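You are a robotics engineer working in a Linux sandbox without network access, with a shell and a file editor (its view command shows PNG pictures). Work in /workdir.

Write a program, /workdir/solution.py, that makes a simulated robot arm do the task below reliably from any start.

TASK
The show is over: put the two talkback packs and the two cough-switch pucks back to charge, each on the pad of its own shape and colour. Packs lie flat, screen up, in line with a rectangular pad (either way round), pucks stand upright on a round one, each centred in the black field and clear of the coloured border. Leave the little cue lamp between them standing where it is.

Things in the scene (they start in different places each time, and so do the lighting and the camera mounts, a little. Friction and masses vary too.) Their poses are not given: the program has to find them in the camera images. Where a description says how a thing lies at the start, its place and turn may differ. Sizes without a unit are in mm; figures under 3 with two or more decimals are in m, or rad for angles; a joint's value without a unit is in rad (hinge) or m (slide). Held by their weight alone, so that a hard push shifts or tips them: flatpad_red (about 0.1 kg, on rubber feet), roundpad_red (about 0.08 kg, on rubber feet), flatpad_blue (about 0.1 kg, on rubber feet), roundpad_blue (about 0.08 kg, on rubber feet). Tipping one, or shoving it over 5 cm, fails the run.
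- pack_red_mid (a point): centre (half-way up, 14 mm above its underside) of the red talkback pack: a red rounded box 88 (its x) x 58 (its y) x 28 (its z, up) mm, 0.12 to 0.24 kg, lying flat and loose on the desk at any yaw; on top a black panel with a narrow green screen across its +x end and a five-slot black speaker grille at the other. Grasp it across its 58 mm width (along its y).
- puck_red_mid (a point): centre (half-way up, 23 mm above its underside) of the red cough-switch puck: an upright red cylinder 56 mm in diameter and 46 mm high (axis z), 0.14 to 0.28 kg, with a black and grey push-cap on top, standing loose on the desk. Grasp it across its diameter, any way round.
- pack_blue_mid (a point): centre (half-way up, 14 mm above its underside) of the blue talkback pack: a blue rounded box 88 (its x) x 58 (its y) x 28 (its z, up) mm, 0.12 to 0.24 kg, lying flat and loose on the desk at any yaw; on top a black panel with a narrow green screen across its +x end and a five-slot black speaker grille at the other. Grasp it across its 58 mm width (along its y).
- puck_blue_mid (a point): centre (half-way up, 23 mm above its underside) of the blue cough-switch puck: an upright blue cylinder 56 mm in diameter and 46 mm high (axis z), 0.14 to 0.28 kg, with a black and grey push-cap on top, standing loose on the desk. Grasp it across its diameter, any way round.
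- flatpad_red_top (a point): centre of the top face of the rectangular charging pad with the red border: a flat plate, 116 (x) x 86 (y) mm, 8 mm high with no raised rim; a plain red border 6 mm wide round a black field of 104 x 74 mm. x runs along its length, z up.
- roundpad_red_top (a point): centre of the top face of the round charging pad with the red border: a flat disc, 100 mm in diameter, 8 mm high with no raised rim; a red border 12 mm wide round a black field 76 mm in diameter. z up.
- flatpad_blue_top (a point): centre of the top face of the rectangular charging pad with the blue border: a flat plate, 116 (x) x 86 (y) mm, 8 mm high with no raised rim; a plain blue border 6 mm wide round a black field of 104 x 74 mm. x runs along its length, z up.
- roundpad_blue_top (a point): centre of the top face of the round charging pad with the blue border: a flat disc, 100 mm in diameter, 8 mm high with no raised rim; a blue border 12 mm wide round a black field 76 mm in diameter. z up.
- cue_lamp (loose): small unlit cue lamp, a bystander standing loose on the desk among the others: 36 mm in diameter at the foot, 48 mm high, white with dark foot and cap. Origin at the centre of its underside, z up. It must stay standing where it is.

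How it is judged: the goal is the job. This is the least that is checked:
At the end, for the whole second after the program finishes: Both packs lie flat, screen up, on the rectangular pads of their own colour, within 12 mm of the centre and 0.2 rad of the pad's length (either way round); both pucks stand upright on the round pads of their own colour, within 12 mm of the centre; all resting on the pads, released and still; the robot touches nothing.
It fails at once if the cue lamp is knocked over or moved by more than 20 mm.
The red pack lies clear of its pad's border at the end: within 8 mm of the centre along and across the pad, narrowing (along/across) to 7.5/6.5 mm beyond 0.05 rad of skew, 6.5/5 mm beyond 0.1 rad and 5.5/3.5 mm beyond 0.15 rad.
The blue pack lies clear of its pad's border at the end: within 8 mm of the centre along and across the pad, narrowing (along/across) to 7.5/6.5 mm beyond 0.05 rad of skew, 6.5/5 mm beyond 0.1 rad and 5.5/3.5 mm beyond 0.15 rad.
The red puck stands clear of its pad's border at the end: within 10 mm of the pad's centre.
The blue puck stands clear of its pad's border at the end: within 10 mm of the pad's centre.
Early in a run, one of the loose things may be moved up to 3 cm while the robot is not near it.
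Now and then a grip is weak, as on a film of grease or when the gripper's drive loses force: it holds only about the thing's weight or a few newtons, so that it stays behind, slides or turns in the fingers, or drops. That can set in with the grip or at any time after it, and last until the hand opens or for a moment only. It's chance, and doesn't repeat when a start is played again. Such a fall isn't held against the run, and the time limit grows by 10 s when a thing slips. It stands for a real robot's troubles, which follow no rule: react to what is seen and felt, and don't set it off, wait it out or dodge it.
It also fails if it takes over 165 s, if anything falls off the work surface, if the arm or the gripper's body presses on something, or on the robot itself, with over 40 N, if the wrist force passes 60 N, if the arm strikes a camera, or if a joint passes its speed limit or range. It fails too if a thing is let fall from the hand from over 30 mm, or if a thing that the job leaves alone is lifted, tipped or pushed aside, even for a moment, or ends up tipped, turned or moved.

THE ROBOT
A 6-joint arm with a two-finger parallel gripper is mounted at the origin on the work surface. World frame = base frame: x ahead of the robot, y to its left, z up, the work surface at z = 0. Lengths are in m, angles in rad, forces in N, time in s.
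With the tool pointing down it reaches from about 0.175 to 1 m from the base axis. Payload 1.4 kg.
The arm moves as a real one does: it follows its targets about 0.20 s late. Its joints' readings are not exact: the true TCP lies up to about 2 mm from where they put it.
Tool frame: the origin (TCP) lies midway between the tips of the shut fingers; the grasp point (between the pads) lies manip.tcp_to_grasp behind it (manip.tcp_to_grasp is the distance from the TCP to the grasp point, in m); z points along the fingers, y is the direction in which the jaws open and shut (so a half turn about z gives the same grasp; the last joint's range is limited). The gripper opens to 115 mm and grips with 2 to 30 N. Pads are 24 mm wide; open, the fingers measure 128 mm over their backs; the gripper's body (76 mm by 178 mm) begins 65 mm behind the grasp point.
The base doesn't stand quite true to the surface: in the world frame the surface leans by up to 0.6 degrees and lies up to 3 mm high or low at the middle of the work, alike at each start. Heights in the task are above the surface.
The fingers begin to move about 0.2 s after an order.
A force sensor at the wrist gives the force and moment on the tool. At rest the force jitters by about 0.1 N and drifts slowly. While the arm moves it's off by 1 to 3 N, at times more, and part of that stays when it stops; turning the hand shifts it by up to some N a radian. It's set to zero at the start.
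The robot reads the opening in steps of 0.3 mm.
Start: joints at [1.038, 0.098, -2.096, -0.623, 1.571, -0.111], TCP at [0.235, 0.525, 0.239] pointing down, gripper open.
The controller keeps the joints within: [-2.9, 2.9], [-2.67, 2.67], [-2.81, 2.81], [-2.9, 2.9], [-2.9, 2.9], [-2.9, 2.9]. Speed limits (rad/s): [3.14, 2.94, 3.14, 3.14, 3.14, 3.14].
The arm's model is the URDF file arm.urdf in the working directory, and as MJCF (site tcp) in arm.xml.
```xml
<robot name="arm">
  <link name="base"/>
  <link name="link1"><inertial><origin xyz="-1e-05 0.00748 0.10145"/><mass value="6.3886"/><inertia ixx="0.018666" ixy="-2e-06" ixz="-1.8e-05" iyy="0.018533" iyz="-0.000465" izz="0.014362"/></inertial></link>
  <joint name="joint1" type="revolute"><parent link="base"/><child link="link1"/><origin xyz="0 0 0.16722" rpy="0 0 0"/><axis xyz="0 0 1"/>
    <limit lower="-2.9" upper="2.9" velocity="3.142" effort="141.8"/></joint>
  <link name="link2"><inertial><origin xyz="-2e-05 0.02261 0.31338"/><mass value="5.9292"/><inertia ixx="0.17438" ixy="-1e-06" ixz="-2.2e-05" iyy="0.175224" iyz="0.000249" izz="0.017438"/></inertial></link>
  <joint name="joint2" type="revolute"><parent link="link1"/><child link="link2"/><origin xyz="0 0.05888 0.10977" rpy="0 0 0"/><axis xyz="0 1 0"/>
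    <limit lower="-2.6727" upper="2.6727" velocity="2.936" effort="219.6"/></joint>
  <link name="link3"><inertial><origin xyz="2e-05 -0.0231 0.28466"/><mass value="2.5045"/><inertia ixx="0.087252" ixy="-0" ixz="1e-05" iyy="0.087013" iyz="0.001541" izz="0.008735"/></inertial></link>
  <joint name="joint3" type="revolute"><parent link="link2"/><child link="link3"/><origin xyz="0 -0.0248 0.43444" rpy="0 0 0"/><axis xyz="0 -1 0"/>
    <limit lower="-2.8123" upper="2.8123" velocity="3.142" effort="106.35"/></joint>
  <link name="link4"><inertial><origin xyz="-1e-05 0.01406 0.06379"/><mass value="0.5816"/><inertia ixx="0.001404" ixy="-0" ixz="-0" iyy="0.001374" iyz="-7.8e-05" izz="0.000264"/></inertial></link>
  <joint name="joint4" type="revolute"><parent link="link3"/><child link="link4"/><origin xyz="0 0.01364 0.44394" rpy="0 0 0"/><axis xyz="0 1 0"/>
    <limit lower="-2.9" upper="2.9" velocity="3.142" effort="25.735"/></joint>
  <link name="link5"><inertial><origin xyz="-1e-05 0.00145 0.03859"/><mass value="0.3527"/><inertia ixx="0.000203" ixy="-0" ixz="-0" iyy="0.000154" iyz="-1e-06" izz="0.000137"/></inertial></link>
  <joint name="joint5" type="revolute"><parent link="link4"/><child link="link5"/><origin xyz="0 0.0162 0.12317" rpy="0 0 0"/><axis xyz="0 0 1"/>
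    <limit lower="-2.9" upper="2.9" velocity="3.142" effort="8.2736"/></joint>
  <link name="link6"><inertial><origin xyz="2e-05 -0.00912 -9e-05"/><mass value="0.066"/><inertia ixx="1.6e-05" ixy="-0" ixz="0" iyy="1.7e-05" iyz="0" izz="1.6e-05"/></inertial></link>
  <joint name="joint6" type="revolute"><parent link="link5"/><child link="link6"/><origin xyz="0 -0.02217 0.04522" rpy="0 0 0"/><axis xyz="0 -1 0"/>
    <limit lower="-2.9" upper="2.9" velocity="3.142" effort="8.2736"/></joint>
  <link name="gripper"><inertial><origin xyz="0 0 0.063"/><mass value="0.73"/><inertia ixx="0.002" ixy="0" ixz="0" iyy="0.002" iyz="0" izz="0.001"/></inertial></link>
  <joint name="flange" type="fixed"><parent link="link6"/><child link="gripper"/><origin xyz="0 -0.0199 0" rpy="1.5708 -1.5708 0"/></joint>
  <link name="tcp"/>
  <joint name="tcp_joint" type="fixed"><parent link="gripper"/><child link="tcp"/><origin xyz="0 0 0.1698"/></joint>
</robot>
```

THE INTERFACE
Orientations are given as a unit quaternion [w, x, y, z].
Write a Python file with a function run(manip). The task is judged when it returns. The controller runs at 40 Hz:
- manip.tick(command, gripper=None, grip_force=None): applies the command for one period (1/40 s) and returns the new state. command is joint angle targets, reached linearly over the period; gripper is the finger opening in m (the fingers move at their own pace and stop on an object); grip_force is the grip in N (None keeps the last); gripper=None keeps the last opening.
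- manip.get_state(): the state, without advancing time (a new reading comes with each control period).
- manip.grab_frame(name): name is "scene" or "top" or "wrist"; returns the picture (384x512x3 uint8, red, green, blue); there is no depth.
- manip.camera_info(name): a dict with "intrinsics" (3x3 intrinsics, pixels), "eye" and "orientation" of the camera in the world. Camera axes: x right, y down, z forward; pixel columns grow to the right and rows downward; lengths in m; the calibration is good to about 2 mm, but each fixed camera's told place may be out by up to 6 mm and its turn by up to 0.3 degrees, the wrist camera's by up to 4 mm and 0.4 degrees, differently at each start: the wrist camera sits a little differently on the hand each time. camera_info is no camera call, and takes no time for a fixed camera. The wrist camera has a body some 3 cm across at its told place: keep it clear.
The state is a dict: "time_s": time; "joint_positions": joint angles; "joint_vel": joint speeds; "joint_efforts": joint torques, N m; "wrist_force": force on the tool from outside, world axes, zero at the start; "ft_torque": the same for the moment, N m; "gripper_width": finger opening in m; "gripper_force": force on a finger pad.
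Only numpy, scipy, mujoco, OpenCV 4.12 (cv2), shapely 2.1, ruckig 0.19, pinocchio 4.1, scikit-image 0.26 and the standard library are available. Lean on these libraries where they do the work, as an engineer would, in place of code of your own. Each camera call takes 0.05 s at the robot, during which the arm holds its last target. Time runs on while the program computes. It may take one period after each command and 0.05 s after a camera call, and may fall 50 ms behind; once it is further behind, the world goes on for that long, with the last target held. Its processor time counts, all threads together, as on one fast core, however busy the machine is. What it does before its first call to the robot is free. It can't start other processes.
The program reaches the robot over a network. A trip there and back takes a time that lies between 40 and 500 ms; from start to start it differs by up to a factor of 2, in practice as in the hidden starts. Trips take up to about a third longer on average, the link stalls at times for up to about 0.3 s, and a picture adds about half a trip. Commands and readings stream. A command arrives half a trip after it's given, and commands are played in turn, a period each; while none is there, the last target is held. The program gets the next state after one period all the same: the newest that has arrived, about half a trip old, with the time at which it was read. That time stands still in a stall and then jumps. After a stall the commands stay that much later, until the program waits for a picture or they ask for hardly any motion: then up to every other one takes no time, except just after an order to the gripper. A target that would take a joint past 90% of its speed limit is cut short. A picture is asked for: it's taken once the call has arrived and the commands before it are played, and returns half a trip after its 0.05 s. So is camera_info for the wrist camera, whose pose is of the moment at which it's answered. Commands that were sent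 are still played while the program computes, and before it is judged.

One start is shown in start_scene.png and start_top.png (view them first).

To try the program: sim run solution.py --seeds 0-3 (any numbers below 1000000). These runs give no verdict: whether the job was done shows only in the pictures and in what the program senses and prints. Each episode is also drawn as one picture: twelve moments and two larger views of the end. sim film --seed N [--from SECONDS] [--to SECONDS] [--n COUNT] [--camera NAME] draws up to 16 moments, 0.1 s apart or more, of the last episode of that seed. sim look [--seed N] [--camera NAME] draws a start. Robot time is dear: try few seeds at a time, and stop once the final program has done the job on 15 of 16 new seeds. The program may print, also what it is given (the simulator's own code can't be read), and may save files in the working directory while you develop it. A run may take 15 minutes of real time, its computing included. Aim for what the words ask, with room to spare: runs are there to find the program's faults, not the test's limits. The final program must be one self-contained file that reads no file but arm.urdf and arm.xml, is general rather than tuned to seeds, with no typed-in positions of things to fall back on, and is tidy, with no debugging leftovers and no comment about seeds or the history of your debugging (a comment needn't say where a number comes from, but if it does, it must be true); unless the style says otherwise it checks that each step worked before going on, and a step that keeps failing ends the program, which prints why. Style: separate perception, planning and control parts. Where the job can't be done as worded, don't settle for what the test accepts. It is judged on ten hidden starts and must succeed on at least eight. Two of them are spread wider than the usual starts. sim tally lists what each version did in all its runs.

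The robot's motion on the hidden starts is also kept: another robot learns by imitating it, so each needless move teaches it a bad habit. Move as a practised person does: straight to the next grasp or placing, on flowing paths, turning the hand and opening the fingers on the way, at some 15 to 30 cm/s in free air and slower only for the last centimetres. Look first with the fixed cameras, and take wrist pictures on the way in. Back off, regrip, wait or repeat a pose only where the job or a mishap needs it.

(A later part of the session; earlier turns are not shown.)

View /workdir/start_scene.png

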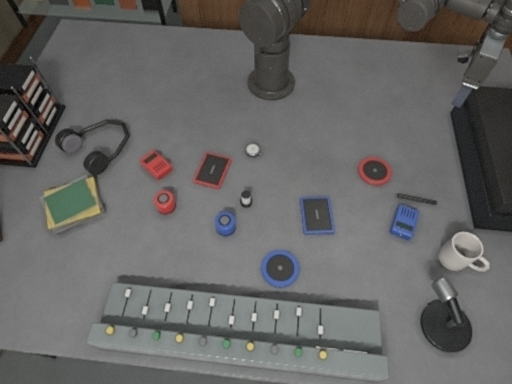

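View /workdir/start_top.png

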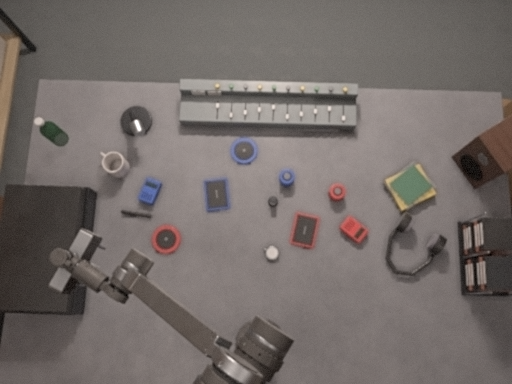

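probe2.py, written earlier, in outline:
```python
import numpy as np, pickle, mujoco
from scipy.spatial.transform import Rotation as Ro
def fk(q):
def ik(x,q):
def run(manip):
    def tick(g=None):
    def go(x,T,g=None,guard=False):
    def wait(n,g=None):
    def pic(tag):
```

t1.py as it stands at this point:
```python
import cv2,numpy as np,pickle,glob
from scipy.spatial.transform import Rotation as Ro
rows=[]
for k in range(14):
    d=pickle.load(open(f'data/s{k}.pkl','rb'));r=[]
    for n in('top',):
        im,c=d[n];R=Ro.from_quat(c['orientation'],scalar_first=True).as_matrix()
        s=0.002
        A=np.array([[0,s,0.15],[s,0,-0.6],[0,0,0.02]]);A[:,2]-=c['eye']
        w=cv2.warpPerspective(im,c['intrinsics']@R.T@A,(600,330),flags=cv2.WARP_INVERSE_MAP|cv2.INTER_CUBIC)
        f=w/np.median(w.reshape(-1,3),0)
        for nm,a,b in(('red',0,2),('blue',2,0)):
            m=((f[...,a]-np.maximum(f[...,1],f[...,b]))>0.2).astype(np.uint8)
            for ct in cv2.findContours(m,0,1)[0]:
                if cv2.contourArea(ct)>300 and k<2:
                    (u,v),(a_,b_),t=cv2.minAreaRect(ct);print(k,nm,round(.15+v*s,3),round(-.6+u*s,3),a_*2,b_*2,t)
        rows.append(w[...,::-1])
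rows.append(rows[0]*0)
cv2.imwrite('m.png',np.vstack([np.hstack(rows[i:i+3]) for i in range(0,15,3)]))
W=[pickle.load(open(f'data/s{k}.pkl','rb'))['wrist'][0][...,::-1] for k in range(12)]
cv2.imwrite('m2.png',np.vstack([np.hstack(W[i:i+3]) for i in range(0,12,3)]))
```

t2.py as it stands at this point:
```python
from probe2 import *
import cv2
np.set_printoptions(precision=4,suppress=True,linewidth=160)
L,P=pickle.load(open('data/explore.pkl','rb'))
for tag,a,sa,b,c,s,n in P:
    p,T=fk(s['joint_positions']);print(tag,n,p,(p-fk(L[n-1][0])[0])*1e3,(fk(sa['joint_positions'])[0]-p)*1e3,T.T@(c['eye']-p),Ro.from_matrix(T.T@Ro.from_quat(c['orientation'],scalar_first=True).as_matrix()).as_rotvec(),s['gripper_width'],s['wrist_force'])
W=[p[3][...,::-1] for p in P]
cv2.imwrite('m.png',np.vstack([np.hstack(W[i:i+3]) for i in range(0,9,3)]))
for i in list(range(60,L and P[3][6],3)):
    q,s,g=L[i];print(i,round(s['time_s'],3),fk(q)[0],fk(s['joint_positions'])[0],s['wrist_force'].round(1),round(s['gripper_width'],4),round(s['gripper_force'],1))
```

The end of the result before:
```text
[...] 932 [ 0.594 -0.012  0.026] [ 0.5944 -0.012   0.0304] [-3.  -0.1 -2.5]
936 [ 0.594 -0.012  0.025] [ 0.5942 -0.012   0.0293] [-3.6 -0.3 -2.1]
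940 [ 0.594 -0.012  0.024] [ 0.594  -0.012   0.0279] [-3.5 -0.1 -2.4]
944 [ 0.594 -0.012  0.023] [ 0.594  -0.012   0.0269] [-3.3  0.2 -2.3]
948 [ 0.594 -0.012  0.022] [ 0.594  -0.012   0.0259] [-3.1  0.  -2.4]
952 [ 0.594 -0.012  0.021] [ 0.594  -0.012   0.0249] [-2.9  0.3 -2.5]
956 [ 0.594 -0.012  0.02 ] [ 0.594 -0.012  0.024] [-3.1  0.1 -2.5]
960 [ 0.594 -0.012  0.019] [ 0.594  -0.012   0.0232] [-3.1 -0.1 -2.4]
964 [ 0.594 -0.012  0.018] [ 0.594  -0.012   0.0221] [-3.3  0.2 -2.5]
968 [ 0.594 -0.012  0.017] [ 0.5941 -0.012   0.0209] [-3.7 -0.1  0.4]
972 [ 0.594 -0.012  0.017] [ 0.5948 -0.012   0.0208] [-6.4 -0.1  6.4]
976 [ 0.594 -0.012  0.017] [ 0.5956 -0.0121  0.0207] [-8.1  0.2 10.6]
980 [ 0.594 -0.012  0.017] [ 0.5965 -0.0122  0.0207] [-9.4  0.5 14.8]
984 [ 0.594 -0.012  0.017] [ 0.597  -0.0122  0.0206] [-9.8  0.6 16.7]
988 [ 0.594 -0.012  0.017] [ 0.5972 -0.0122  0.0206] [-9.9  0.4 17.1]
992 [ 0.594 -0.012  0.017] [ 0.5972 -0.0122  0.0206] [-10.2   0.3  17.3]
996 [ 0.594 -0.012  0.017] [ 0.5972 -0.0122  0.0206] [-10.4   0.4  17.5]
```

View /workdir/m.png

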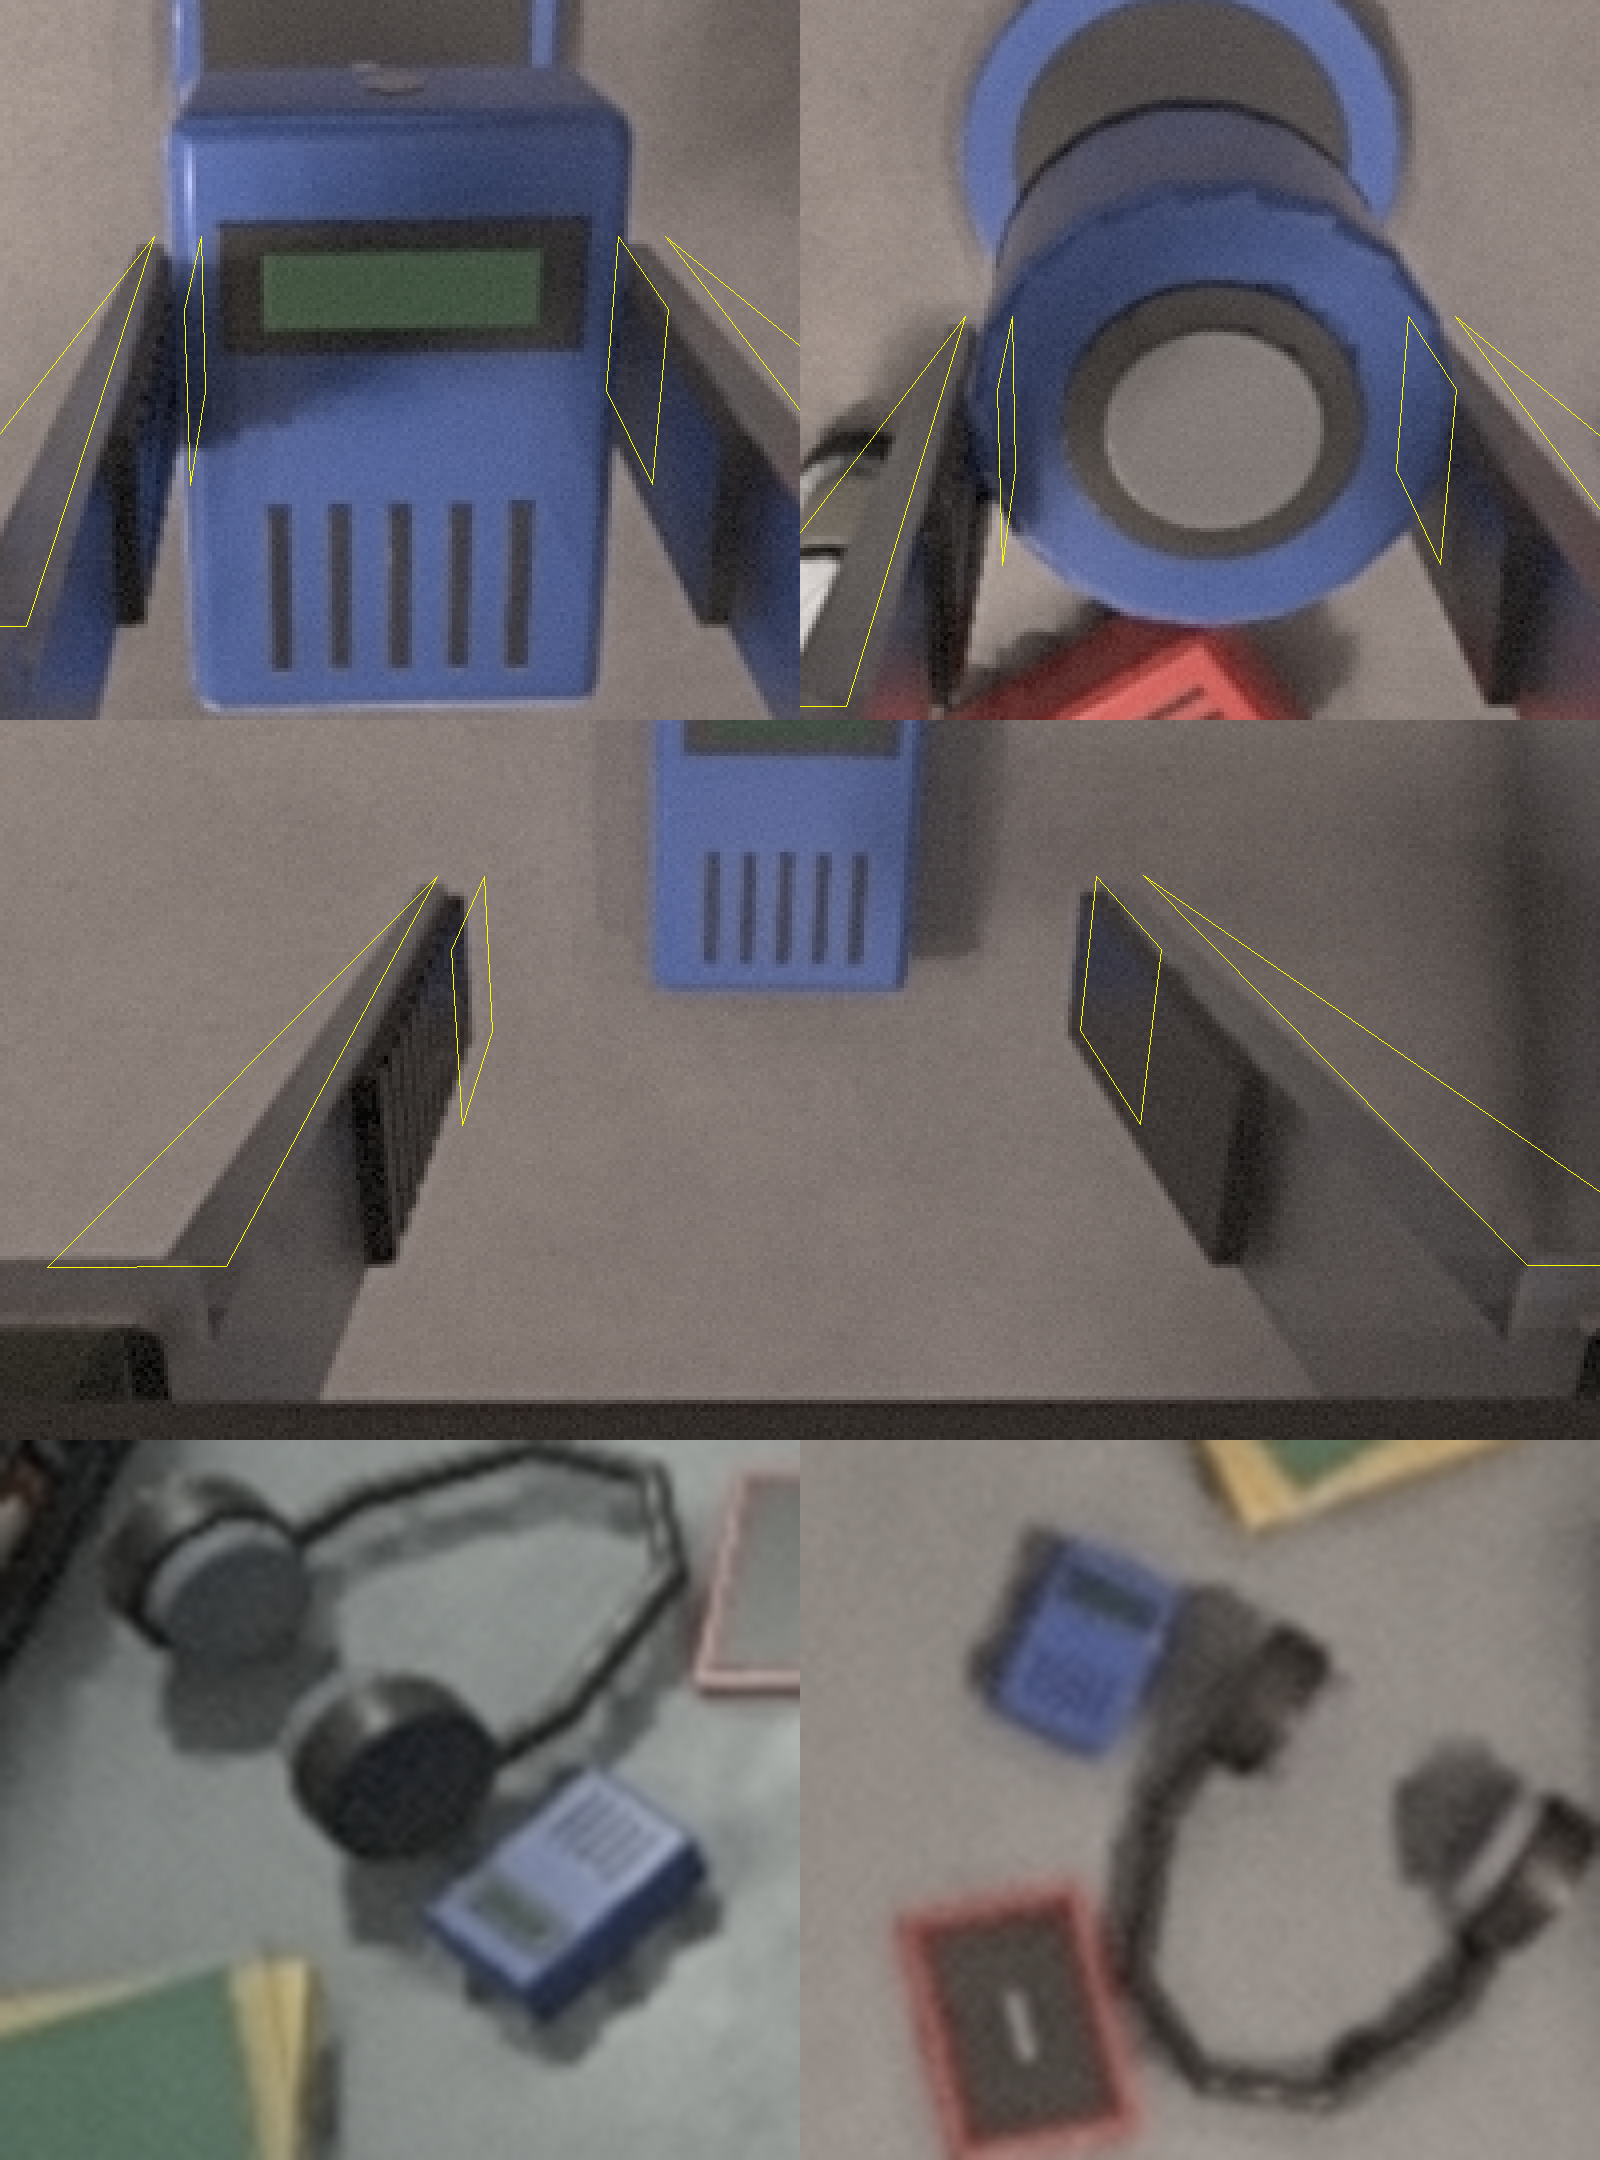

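```bash
cd /workdir; cat > p1.py <<'E'
"""Put the talkback packs and cough-switch pucks back on their charging pads.

Parts: models, perception (pictures to poses), planning (poses to hand paths),
control (paths to joint targets) and the job that strings them together.
Poses are 4x4 matrices; a thing's origin is the centre of its solid. SI units.
"""
import itertools
import os
from dataclasses import dataclass

import cv2
import mujoco
import numpy as np
import ruckig
import shapely
from scipy import ndimage

cv2.setNumThreads(1)

# ------------------------------------------------------------------ models

UP = np.array([0.0, 0.0, 1.0])
FINGER_HALF_WIDTH = 0.012
FINGER_THICKNESS = 0.010
FINGER_LENGTH = 0.0765
BODY_HALF_SIZE = (0.038, 0.089)


class StepFailed(Exception):
    """A step keeps failing, so the job cannot go on."""


def rotation(vector):
    return cv2.Rodrigues(np.asarray(vector, float))[0]


def rotation_vector(matrix):
    return cv2.Rodrigues(np.ascontiguousarray(matrix))[0].ravel()


def make_pose(position, turn=None):
    pose = np.eye(4)
    pose[:3, 3] = position
    if turn is not None:
        pose[:3, :3] = turn
    return pose


def shifted(pose, offset):
    return make_pose(pose[:3, 3] + offset, pose[:3, :3])


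def at_height(pose, z):
    return shifted(pose, (z - pose[2, 3]) * UP)


def transform(pose, points):
    return points @ pose[:3, :3].T + pose[:3, 3]


def yaw_of(pose):
    """Heading of a frame, read from its y axis so that pitch does not matter."""
    return np.arctan2(-pose[0, 1], pose[1, 1])


def wrap(angle, period=2 * np.pi):
    return (angle + period / 2) % period - period / 2


def ring(length, width, radius, z, x=0.0):
    """A level rounded rectangle; a circle if the radius is half of both sides."""
    steps = 10 if radius > 0.01 else 3
    points = []
    for quarter, (sx, sy) in enumerate([(1, 1), (-1, 1), (-1, -1), (1, -1)]):
        for a in (quarter + np.linspace(0, 1, steps)) * np.pi / 2:
            points.append([x + sx * (length / 2 - radius) + radius * np.cos(a),
                           sy * (width / 2 - radius) + radius * np.sin(a), z])
    return np.array(points)


def box(xs, ys, zs):
    return np.array(list(itertools.product(xs, ys, zs)), float)


class Shape:
    """A convex coloured solid with an uncoloured inlay (panel, cap or field) on top."""

    def __init__(self, name, size, corner, bevel, inlay):
        self.name, self.size, self.inlay = name, np.array(size), inlay
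        length, width, self.height = size
        self.round = length == width
        self.hull = np.vstack([
            ring(length - 2 * inset, width - 2 * inset, max(corner - inset, 0),
                 side * (self.height / 2 - drop))
            for side in (1, -1) for inset, drop in {(0, bevel), (bevel, 0)}])


PACK = Shape("pack", (0.088, 0.058, 0.028), 0.004, 0.002, ring(0.019, 0.046, 0, 0.0145, x=0.021))
PUCK = Shape("puck", (0.056, 0.056, 0.046), 0.028, 0.001, ring(0.034, 0.034, 0.017, 0.0235))
FLAT_PAD = Shape("flat pad", (0.116, 0.086, 0.008), 0, 0, ring(0.104, 0.074, 0, 0.004))
ROUND_PAD = Shape("round pad", (0.1, 0.1, 0.008), 0.05, 0, ring(0.076, 0.076, 0.038, 0.004))
SHAPES = (PACK, PUCK, FLAT_PAD, ROUND_PAD)
COLOURS = ("red", "blue")


@dataclass(eq=False)
class Thing:
    colour: str
    shape: Shape
    pose: np.ndarray
    pad: "Thing" = None

    def __str__(self):
        return f"{self.colour} {self.shape.name}"

    def points(self):
        return transform(self.pose, self.shape.hull)


def finger_boxes(opening):
    """Corners of the two fingers in the tool frame."""
    return [box((-FINGER_HALF_WIDTH, FINGER_HALF_WIDTH),
                (side * opening / 2, side * (opening / 2 + FINGER_THICKNESS)),
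                (0, -FINGER_LENGTH)) for side in (1, -1)]


# -------------------------------------------------------------- perception

TINTED = 0.07                                   # least tint that counts as coloured
ON_DESK = (0.02, 0.02, 0.004, 1e-4, 1e-4, 0.3)  # freedom of a fit: x, y, z, roll, pitch, yaw
AT_KNOWN_HEIGHT = (0.02, 0.02, 1e-5, 1e-4, 1e-4, 0.3)
MAYBE_TILTED = (0.02, 0.02, 0.006, 0.06, 0.06, 0.3)
IN_JAWS = (0.01, 0.001, 0.01, 0.003, 0.2, 0.01)
CAMERA_MOUNT = (0.002, 0.002, 0.002, 0.003, 0.003, 0.003)


def camera_pose(info):
    turn = np.zeros(9)
    mujoco.mju_quat2Mat(turn, np.asarray(info["orientation"], float))
    return make_pose(info["eye"], turn.reshape(3, 3))


def fill_hull(canvas, pixels, value):
    hull = cv2.convexHull(np.round(np.clip(pixels, -4e3, 4e3) * 16).astype(np.int32))
    cv2.fillConvexPoly(canvas, hull, value, shift=4)


def sample(image, pixels, outside=0):
    """Bilinear samples of an image at an (m, n, 2) array of pixel positions."""
    return cv2.remap(image, pixels.astype(np.float32), None, cv2.INTER_LINEAR, borderValue=outside)


class View:
    """A white-balanced picture together with the camera that took it."""

    def __init__(self, picture, intrinsics, pose, occluders=()):
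        coarse = picture[::6, ::6].reshape(-1, 3) + 1.0
        grey = np.median(coarse / coarse[:, 1:2], axis=0) * np.median(coarse[:, 1])
        self.image = picture.astype(np.float32) / grey.astype(np.float32)
        self.intrinsics, self.pose, self.occluders = np.asarray(intrinsics), pose, occluders
        r, g, b = cv2.split(cv2.GaussianBlur(self.image, (0, 0), 0.7))
        self.chroma = {"red": r - np.maximum(g, b) - np.maximum(g - b, 0),
                       "blue": b - np.maximum(r, g)}
        self.tint = {"red": self.chroma["red"] / (r + 0.3), "blue": self.chroma["blue"] / (b + 0.3)}

    def project(self, points):
        rays = (points - self.pose[:3, 3]) @ self.pose[:3, :3] @ self.intrinsics.T
        return rays[..., :2] / np.maximum(rays[..., 2:], 1e-3)

    def point_at(self, pixel, z):
        ray = self.pose[:3, :3] @ np.linalg.solve(self.intrinsics, [*pixel, 1.0])
        return self.pose[:3, 3] + ray * (z - self.pose[2, 3]) / ray[2]

    def pixels_per_metre(self, point):
        return self.intrinsics[0, 0] / max((point - self.pose[:3, 3]) @ self.pose[:3, 2], 0.05)

    def sees_top(self, pose):
        return (self.pose[:3, 3] - pose[:3, 3]) @ pose[:3, 2] > 0.04

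    def mask(self, in_front=(), alike=()):
        """Pixels to distrust: the hand, things in front, and the coloured parts of others."""
        mask = np.zeros(self.image.shape[:2], np.uint8)
        for thing in sorted(alike, key=lambda t: t.pose[2, 3]):
            fill_hull(mask, self.project(thing.points()), 255)
            fill_hull(mask, self.project(transform(thing.pose, thing.shape.inlay)), 0)
        for points in [*self.occluders, *(thing.points() for thing in in_front)]:
            fill_hull(mask, self.project(points), 255)
        return cv2.dilate(mask, np.ones((3, 3), np.uint8))


@dataclass
class Fit:
    pose: np.ndarray
    score: float        # template correlation, or share of the visible edges that were found
    edges: int = 0

    @property
    def good(self):
        return self.score > 0.6 and self.edges >= 25


def match_template(view, colour, shape, guesses, radius):
    """Slide the shape's image, drawn at each guessed pose, over the picture; the best match."""
    centre = guesses[0][:3, 3]
    scale = view.pixels_per_metre(centre)
    zoom = min(1.0, 400 / scale)
    half = int(zoom * scale * (np.linalg.norm(shape.size) / 2 + 0.008))
    reach = half + int(zoom * scale * radius)
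    middle = view.project(centre)
    steps = np.arange(-reach, reach + 1) / zoom
    window = sample(view.tint[colour], middle + np.dstack(np.meshgrid(steps, steps)))
    window = np.clip(window, 0, 0.3)
    best = Fit(guesses[0], 0.0)
    for pose in guesses:
        drawing = np.zeros((4 * half + 2, 4 * half + 2), np.uint8)
        for points, value in [(shape.hull, 255), (shape.inlay, 0)][:1 + view.sees_top(pose)]:
            pixels = (view.project(transform(pose, points)) - middle) * zoom + half
            fill_hull(drawing, 2 * pixels + 0.5, value)
        template = cv2.resize(drawing, None, fx=0.5, fy=0.5, interpolation=cv2.INTER_AREA)
        template = cv2.GaussianBlur(template.astype(np.float32), (0, 0), 1.0)
        _, score, _, spot = cv2.minMaxLoc(cv2.matchTemplate(window, template, cv2.TM_CCOEFF_NORMED))
        if score > best.score:
            pixel = view.project(pose[:3, 3]) + (np.array(spot) + half - reach) / zoom
            best = Fit(make_pose(view.point_at(pixel, pose[2, 3]), pose[:3, :3]), score)
    return best


def outline(view, pose, points, sign):
    """Points along the outline of a convex point set, and their image normals times sign."""
    pixels = view.project(transform(pose, points))
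    order = cv2.convexHull(pixels.astype(np.float32), returnPoints=False).ravel()
    order = np.append(order, order[0])
    sides = np.diff(pixels[order], axis=0)
    lengths = np.linalg.norm(sides, axis=1) + 1e-9
    marks = np.append(0, np.cumsum(lengths))
    along = np.linspace(0, marks[-1], int(np.clip(marks[-1] / 2, 8, 120)), endpoint=False)
    side = np.searchsorted(marks, along, "right") - 1
    spots = np.column_stack([np.interp(along, marks, axis) for axis in points[order].T])
    return spots, sign * (sides[:, ::-1] * [1, -1] / lengths[:, None])[side]


def find_edges(view, signal, pixels, normals, reach):
    """Look along each normal for a fall of the signal: its offset, and the levels either side."""
    steps = np.arange(-reach - 2, reach + 2.1, 0.5)
    profile = sample(signal, pixels[:, None] + steps[:, None] * normals[:, None])
    inner, outer, middles = profile[:, :-8], profile[:, 8:], steps[4:-4]
    fall = (inner - outer + profile[:, 2:-6] - profile[:, 6:-2]) * (1 - 0.3 * (middles / reach) ** 2)
    best = fall.argmax(axis=1)
    offset, rows = middles[best], np.arange(len(best))
    for _ in range(2):
        across = offset[:, None] + np.linspace(-2, 2, 9)
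        rgb = sample(view.image, pixels[:, None] + across[..., None] * normals[:, None])
        step = rgb[:, :1] - rgb[:, -1:]
        share = ((rgb - rgb[:, -1:]) * step).sum(axis=2) / ((step ** 2).sum(axis=2) + 1e-6)
        offset = offset + 0.5 * np.clip(share, 0, 1).sum(axis=1) - 2.25
    return offset, inner[rows, best], outer[rows, best]


def fit_to_edges(view, guess, freedom, axes, measure, reaches):
    """Robust pose fit. measure(pose, reach) gives model points, normals, offsets and validity."""
    pose, change = guess, np.zeros(6)
    prior = np.diag(np.array(freedom) ** -2.0)
    to_image = view.intrinsics @ view.pose[:3, :3].T
    for reach in reaches:
        points, normals, offsets, valid = measure(pose, reach)
        if valid.sum() < 8:
            return Fit(guess, 0.0)
        points, normals = points[valid], normals[valid]
        targets = view.project(transform(pose, points)) + offsets[valid, None] * normals
        for tolerance in (reach / 2, reach / 4, reach / 5):
            world = transform(pose, points)
            pixels = view.project(world)
            errors = ((pixels - targets) * normals).sum(axis=1)
            depths = (world - view.pose[:3, 3]) @ to_image[2]
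            slopes = np.column_stack([normals, -(normals * pixels).sum(axis=1)]) @ to_image
            slopes /= depths[:, None]
            jacobian = np.hstack([slopes @ axes, np.cross(world - pose[:3, 3], slopes) @ axes])
            weighted = jacobian.T / (1 + (errors / tolerance) ** 2)
            change -= np.linalg.solve(weighted @ jacobian + prior, weighted @ errors + prior @ change)
            pose = make_pose(guess[:3, 3] + axes @ change[:3],
                             rotation(axes @ change[3:]) @ guess[:3, :3])
    found = int((np.abs(errors) < 1.2).sum())
    return Fit(pose, found / len(valid), found)


def fit_shape(view, colour, shape, guess, freedom, axes=None, hidden=None, beside=None,
              reaches=(5, 3, 2)):
    """Refine a pose on the shape's outline and inlay.

    Edges are skipped under the mask `hidden`, and where the outline borders on the mask `beside`.
    """
    signal = np.minimum(view.tint[colour], 0.25)

    def measure(pose, reach):
        parts = [(shape.hull, 1), (shape.inlay, -1)][:1 + view.sees_top(pose)]
        outlines = [outline(view, pose, points, sign) for points, sign in parts]
        points, normals = (np.vstack(part) for part in zip(*outlines))
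        pixels = view.project(transform(pose, points))
        keep = ((pixels > 4) & (pixels < np.array(signal.shape[::-1]) - 5)).all(axis=1)
        probes = pixels[:, None] + np.array([[0], [2]]) * normals[:, None]
        if hidden is not None:
            keep &= ~sample(hidden, probes).any(axis=1)
        if beside is not None:
            outer = len(outlines[0][0])
            keep[:outer] &= ~sample(beside, probes[:outer]).any(axis=1)
        offsets, inside, outside = find_edges(view, signal, pixels, normals, reach)
        valid = (inside > TINTED / 2) & (outside < 0.7 * inside)
        return points[keep], normals[keep], offsets[keep], valid[keep]

    axes = np.eye(3) if axes is None else axes
    if shape.round and abs(axes[:, 2] @ guess[:3, 2]) > 0.7:
        freedom = (*freedom[:5], 1e-4)
    return fit_to_edges(view, guess, freedom, axes, measure, reaches)


def calibrate_mount(picture, intrinsics, mount, opening):
    """Correct the wrist camera's pose on the hand from where it sees the finger pads."""
    view = View(picture, intrinsics, mount)
    darkness = -np.log(cv2.GaussianBlur(view.image.mean(axis=2), (0, 0), 0.8) + 0.1)
    points, normals = [], []
    for y in (opening / 2, -opening / 2):
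        middle = view.project(np.array([0, y, -0.02]))
        tip = np.linspace([-0.009, y, 0], [0.009, y, 0], 16)
        back = np.linspace([-FINGER_HALF_WIDTH, y, -0.004], [-FINGER_HALF_WIDTH, y, -0.036], 24)
        for edge in (tip, back):
            first, last = view.project(edge[[0, -1]])
            normal = (last - first)[::-1] * [1, -1] / np.linalg.norm(last - first)
            points.extend(edge)
            normals.extend([normal * np.sign(normal @ (first - middle))] * len(edge))
    points, normals = transform(np.linalg.inv(mount), np.array(points)), np.array(normals)

    def measure(pose, reach):
        pixels = view.project(transform(pose, points))
        offsets, inside, outside = find_edges(view, darkness, pixels, normals, reach)
        return points, normals, offsets, inside - outside > 0.12

    fit = fit_to_edges(view, mount, CAMERA_MOUNT, np.eye(3), measure, (10, 5, 2))
    return mount @ np.linalg.inv(fit.pose) @ mount if fit.good else mount


def upright_poses(shape, point, turn=np.pi):
    yaws = [0.0] if shape.round else np.arange(0, turn, np.pi / 16)
    return [make_pose(point, rotation(yaw * UP)) for yaw in yaws]


def coloured_spots(view, colour):
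    """Pixel centres of the patches of a colour that lie on the desk within the arm's reach."""
    patches = cv2.morphologyEx((view.tint[colour] > TINTED).astype(np.uint8), cv2.MORPH_CLOSE,
                               np.ones((3, 3), np.uint8))
    for left, top, width, height, area in cv2.connectedComponentsWithStats(patches)[2][1:]:
        pixel = (left + width / 2, top + height / 2)
        if area >= 30:
            point = view.point_at(pixel, 0.015)
            if point[0] > 0 and 0.18 < np.hypot(*point[:2]) < 0.9:
                yield pixel


def survey(views):
    """Find the four items and four pads in the fixed views; returns them as Things."""
    things, disagreement = [], []
    for colour in COLOURS:
        sightings = [
            (shape, view, match_template(view, colour, shape, upright_poses(
                shape, view.point_at(pixel, shape.height / 2)), 0.05))
            for view in views for pixel in coloured_spots(view, colour) for shape in SHAPES]
        candidates = []
        for shape, _, match in sightings:
            group = {}
            for other_shape, view, other in sorted(sightings, key=lambda s: s[2].score):
                if (other_shape is shape and other.score > 0.55
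                        and np.linalg.norm(other.pose[:3, 3] - match.pose[:3, 3]) < 0.035):
                    group[view] = other
            if group:
                candidates.append((sum(m.score ** 4 for m in group.values()), shape, group))
        found = {}
        for _, shape, group in sorted(candidates, key=lambda c: -c[0]):
            place = np.mean([m.pose[:2, 3] for m in group.values()], axis=0)
            if shape in found or any(np.linalg.norm(t.pose[:2, 3] - place) < 0.05 for t in found.values()):
                continue
            fits = [fit_shape(view, colour, shape, group[view].pose, AT_KNOWN_HEIGHT, reaches=(2, 2))
                    for view in views if view in group]
            places = [fit.pose[:3, 3] for fit in fits]
            turn = max(fits, key=lambda fit: fit.edges).pose[:3, :3]
            found[shape] = Thing(colour, shape, make_pose(np.mean(places, axis=0), turn))
            if len(fits) == len(views):
                disagreement.append(places - np.mean(places, axis=0))
        for shape in SHAPES:
            if shape not in found:
                raise StepFailed(f"the fixed cameras do not show the {colour} {shape.name}")
        found[PACK].pad, found[PUCK].pad = found[FLAT_PAD], found[ROUND_PAD]
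        things += found.values()
    if disagreement:
        for view, offset in zip(views, np.median(disagreement, axis=0)):
            view.pose = shifted(view.pose, -offset)
    return things
E
cat > t4.py <<'E'
from p1 import *
import pickle,time
from probe2 import fk
np.set_printoptions(precision=2,suppress=True,linewidth=160)
def draw(im,view,shape,pose,z=3):
    for p in (shape.hull,shape.inlay):
        u=view.project(transform(pose,p));cv2.polylines(im,[cv2.convexHull(np.int32(((u+.5)*z-.5)*16))],True,(0,255,255),1,cv2.LINE_AA,4)
def load(k):
    d=pickle.load(open(f'data/s{k}.pkl','rb'))
    V=[View(d[n][0],d[n][1]['intrinsics'],camera_pose(d[n][1])) for n in('top','scene')]
    m0=np.linalg.inv(make_pose(*fk(d['s']['joint_positions'])))@camera_pose(d['wrist'][1])
    return d,V,m0,calibrate_mount(d['wrist'][0],d['wrist'][1]['intrinsics'],m0,d['s']['gripper_width'])
if __name__=='__main__':
  E=[]
  for k in range(14):
    d,V,m0,m=load(k);e0=V[0].pose[:3,3].copy();t=time.time();T=survey(V);t=time.time()-t
    E.append(np.r_[(m-m0)[:3,3]*1e3,np.degrees(rotation_vector(m[:3,:3]@m0[:3,:3].T))])
    o=[]
    for th in T:
        f=[fit_shape(v,th.colour,th.shape,th.pose,AT_KNOWN_HEIGHT,reaches=(2,2)) for v in V]
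        o.append([np.linalg.norm((f[0].pose-f[1].pose)[:3,3])*1e3,abs(wrap(yaw_of(f[0].pose)-yaw_of(f[1].pose))),-min(match_template(v,th.colour,th.shape,[th.pose],.02).score for v in V),-min(x.score for x in f)])
    print(k,round(t,2),E[-1],(V[0].pose[:3,3]-e0)*1e3,np.max(o,0))
  print(np.mean(E,0),np.std(E,0))
  d,V,m0,m=load(1);T={str(t):t for t in survey(V)}
  L,P=pickle.load(open('data/explore.pkl','rb'));I=[]
  for i,names in [(0,['blue pack']),(2,['held pack','blue flat pad','red puck']),(4,['red pack','blue round pad']),(5,['blue puck','red puck']),(7,['held puck','blue round pad','red round pad']),(1,['held pack'])]:
    tag,a,sa,b,c,s,n=P[i];H=make_pose(*fk(s['joint_positions']));v=View(b,c['intrinsics'],H@m,[transform(H,x) for x in finger_boxes(s['gripper_width'])])
    im=cv2.resize(b[...,::-1],None,fx=2,fy=2,interpolation=cv2.INTER_CUBIC);front=[]
    for nm in names:
        th=T[nm.replace('held','blue')];t=time.time()
        if nm[0]=='h':
            g=H@make_pose([0,0,-.006],rotation([np.pi,0,0]));f=fit_shape(v,'blue',th.shape,g,IN_JAWS,H[:3,:3],beside=v.mask(),reaches=(12,6,3,2));front=[Thing('blue',th.shape,f.pose)]
            print('  inhand',(np.linalg.inv(H)@f.pose)[:3,3]*1e3,f.pose[:3,2])
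        else:
            g=match_template(v,th.colour,th.shape,upright_poses(th.shape,th.pose[:3,3],2*np.pi),.045).pose if th.pad else th.pose
            f=fit_shape(v,th.colour,th.shape,g,ON_DESK,hidden=v.mask(front),reaches=(5,3,2) if th.pad else (16,8,4,2))
        print(i,nm,f.pose[:3,3]*1e3,(f.pose-th.pose)[:3,3]*1e3,round(wrap(yaw_of(f.pose)-yaw_of(th.pose),np.pi),3),round(f.score,2),f.edges,round(time.time()-t,3));draw(im,v,th.shape,f.pose,2)
    I.append(im)
  cv2.imwrite('m.png',np.vstack([np.hstack(I[i:i+2]) for i in(0,2,4)]))
E
python t4.py
```

View /workdir/m.png

```text
0 0.69 [0. 0. 0. 0. 0. 0.] [-4.45 -0.24  0.  ] [ 4.5   0.04 -0.74 -0.48]
1 0.68 [-0.59  2.32  1.76 -0.1   0.01  0.04] [ 5.36 -5.59  0.  ] [ 2.5   0.03 -0.78 -0.61]
2 0.66 [ 0.92 -0.63  0.71  0.11  0.02 -0.08] [-3.34  2.2  -0.  ] [ 4.96  0.06 -0.77 -0.57]
3 0.68 [-2.37 -0.28  2.86 -0.04 -0.    0.07] [ 1.65  2.77 -0.  ] [ 3.13  0.04 -0.76 -0.59]
4 0.7 [-2.89 -0.32 -1.71 -0.07 -0.05  0.11] [0.54 0.6  0.  ] [ 5.64  0.02 -0.73 -0.57]
5 0.56 [-4.68 -0.97 -0.34  0.08 -0.08 -0.04] [ 1.7  -0.92  0.  ] [ 3.86  0.03 -0.76 -0.6 ]
6 0.61 [-2.   -1.32  3.96 -0.04  0.01  0.11] [3.05 2.04 0.  ] [ 2.92  0.04 -0.75 -0.6 ]
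7 0.69 [-2.07  0.78  2.27 -0.05 -0.01  0.06] [-1.44  2.17  0.  ] [ 4.14  0.04 -0.8  -0.56]
8 0.6 [-1.1   1.25  2.18  0.1   0.01 -0.12] [4.16 0.42 0.  ] [ 3.9   0.03 -0.77 -0.48]
9 0.62 [-2.02 -1.66  2.24  0.05 -0.02  0.04] [-3.73  1.7   0.  ] [ 3.18  0.04 -0.75 -0.65]
10 0.7 [ 0.13  2.11 -0.68 -0.13 -0.01  0.08] [2.93 1.85 0.  ] [ 3.77  0.03 -0.77 -0.63]
11 0.64 [ 0.98 -1.22  0.06  0.1   0.02 -0.06] [ 3.52 -1.83  0.  ] [ 2.55  0.03 -0.7  -0.59]
12 0.69 [-3.33  0.2   3.68 -0.01 -0.02  0.02] [ 2.75 -2.24 -0.  ] [ 2.99  0.03 -0.77 -0.65]
13 0.67 [-1.89 -1.99  2.96  0.12 -0.01 -0.03] [-2.97 -1.24  0.  ] [ 1.98  0.02 -0.76 -0.66]
[-1.49 -0.12  1.43  0.01 -0.01  0.01] [1.58 1.29 1.68 0.08 0.03 0.07]
0 blue pack [622.11 259.89   8.16] [ 0.13 -6.09 -5.84] -0.005 0.87 171 0.032
  inhand [-11.25   0.38   1.78] [0.02 0.01 1.  ]
2 held pack [ 493.17 -192.25  108.22] [-128.8  -458.23   94.22] -0.829 0.88 185 0.008
2 blue flat pad [ 499.24 -189.97   -0.63] [-1.06 -8.52 -4.63] -0.008 0.95 102 0.008
2 red puck [ 517.53 -385.4    17.7 ] [ -2.14 -13.86  -5.3 ] 0.0 0.89 148 0.007
4 red pack [441.71  -4.14  11.51] [-10.4  -24.88  -2.49] -0.0 0.79 143 0.033
4 blue round pad [599.72 -18.64  -0.36] [ 0.45 -7.29 -4.36] -0.0 0.92 133 0.008
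5 blue puck [ 349.38 -368.94   19.83] [-1.3  -7.59 -3.17] -0.0 0.91 166 0.007
5 red puck [ 521.04 -379.53   19.51] [ 1.38 -7.99 -3.49] -0.0 0.99 181 0.007
  inhand [ 6.22  0.5  -2.87] [0.15 0.   0.99]
7 held puck [600.14 -12.63 112.87] [249.46 348.72  89.87] -0.0 0.51 99 0.008
7 blue round pad [599.18 -17.48  -1.39] [-0.09 -6.12 -5.39] -0.0 0.97 146 0.008
7 red round pad [ 703.61 -148.02    0.19] [ 0.95 -8.17 -3.81] 0.0 1.0 220 0.009
  inhand [-11.04   0.28   1.42] [0.   0.02 1.  ]
1 held pack [613.47 260.49   6.85] [-8.51 -5.5  -7.15] 0.021 0.88 185 0.009
```

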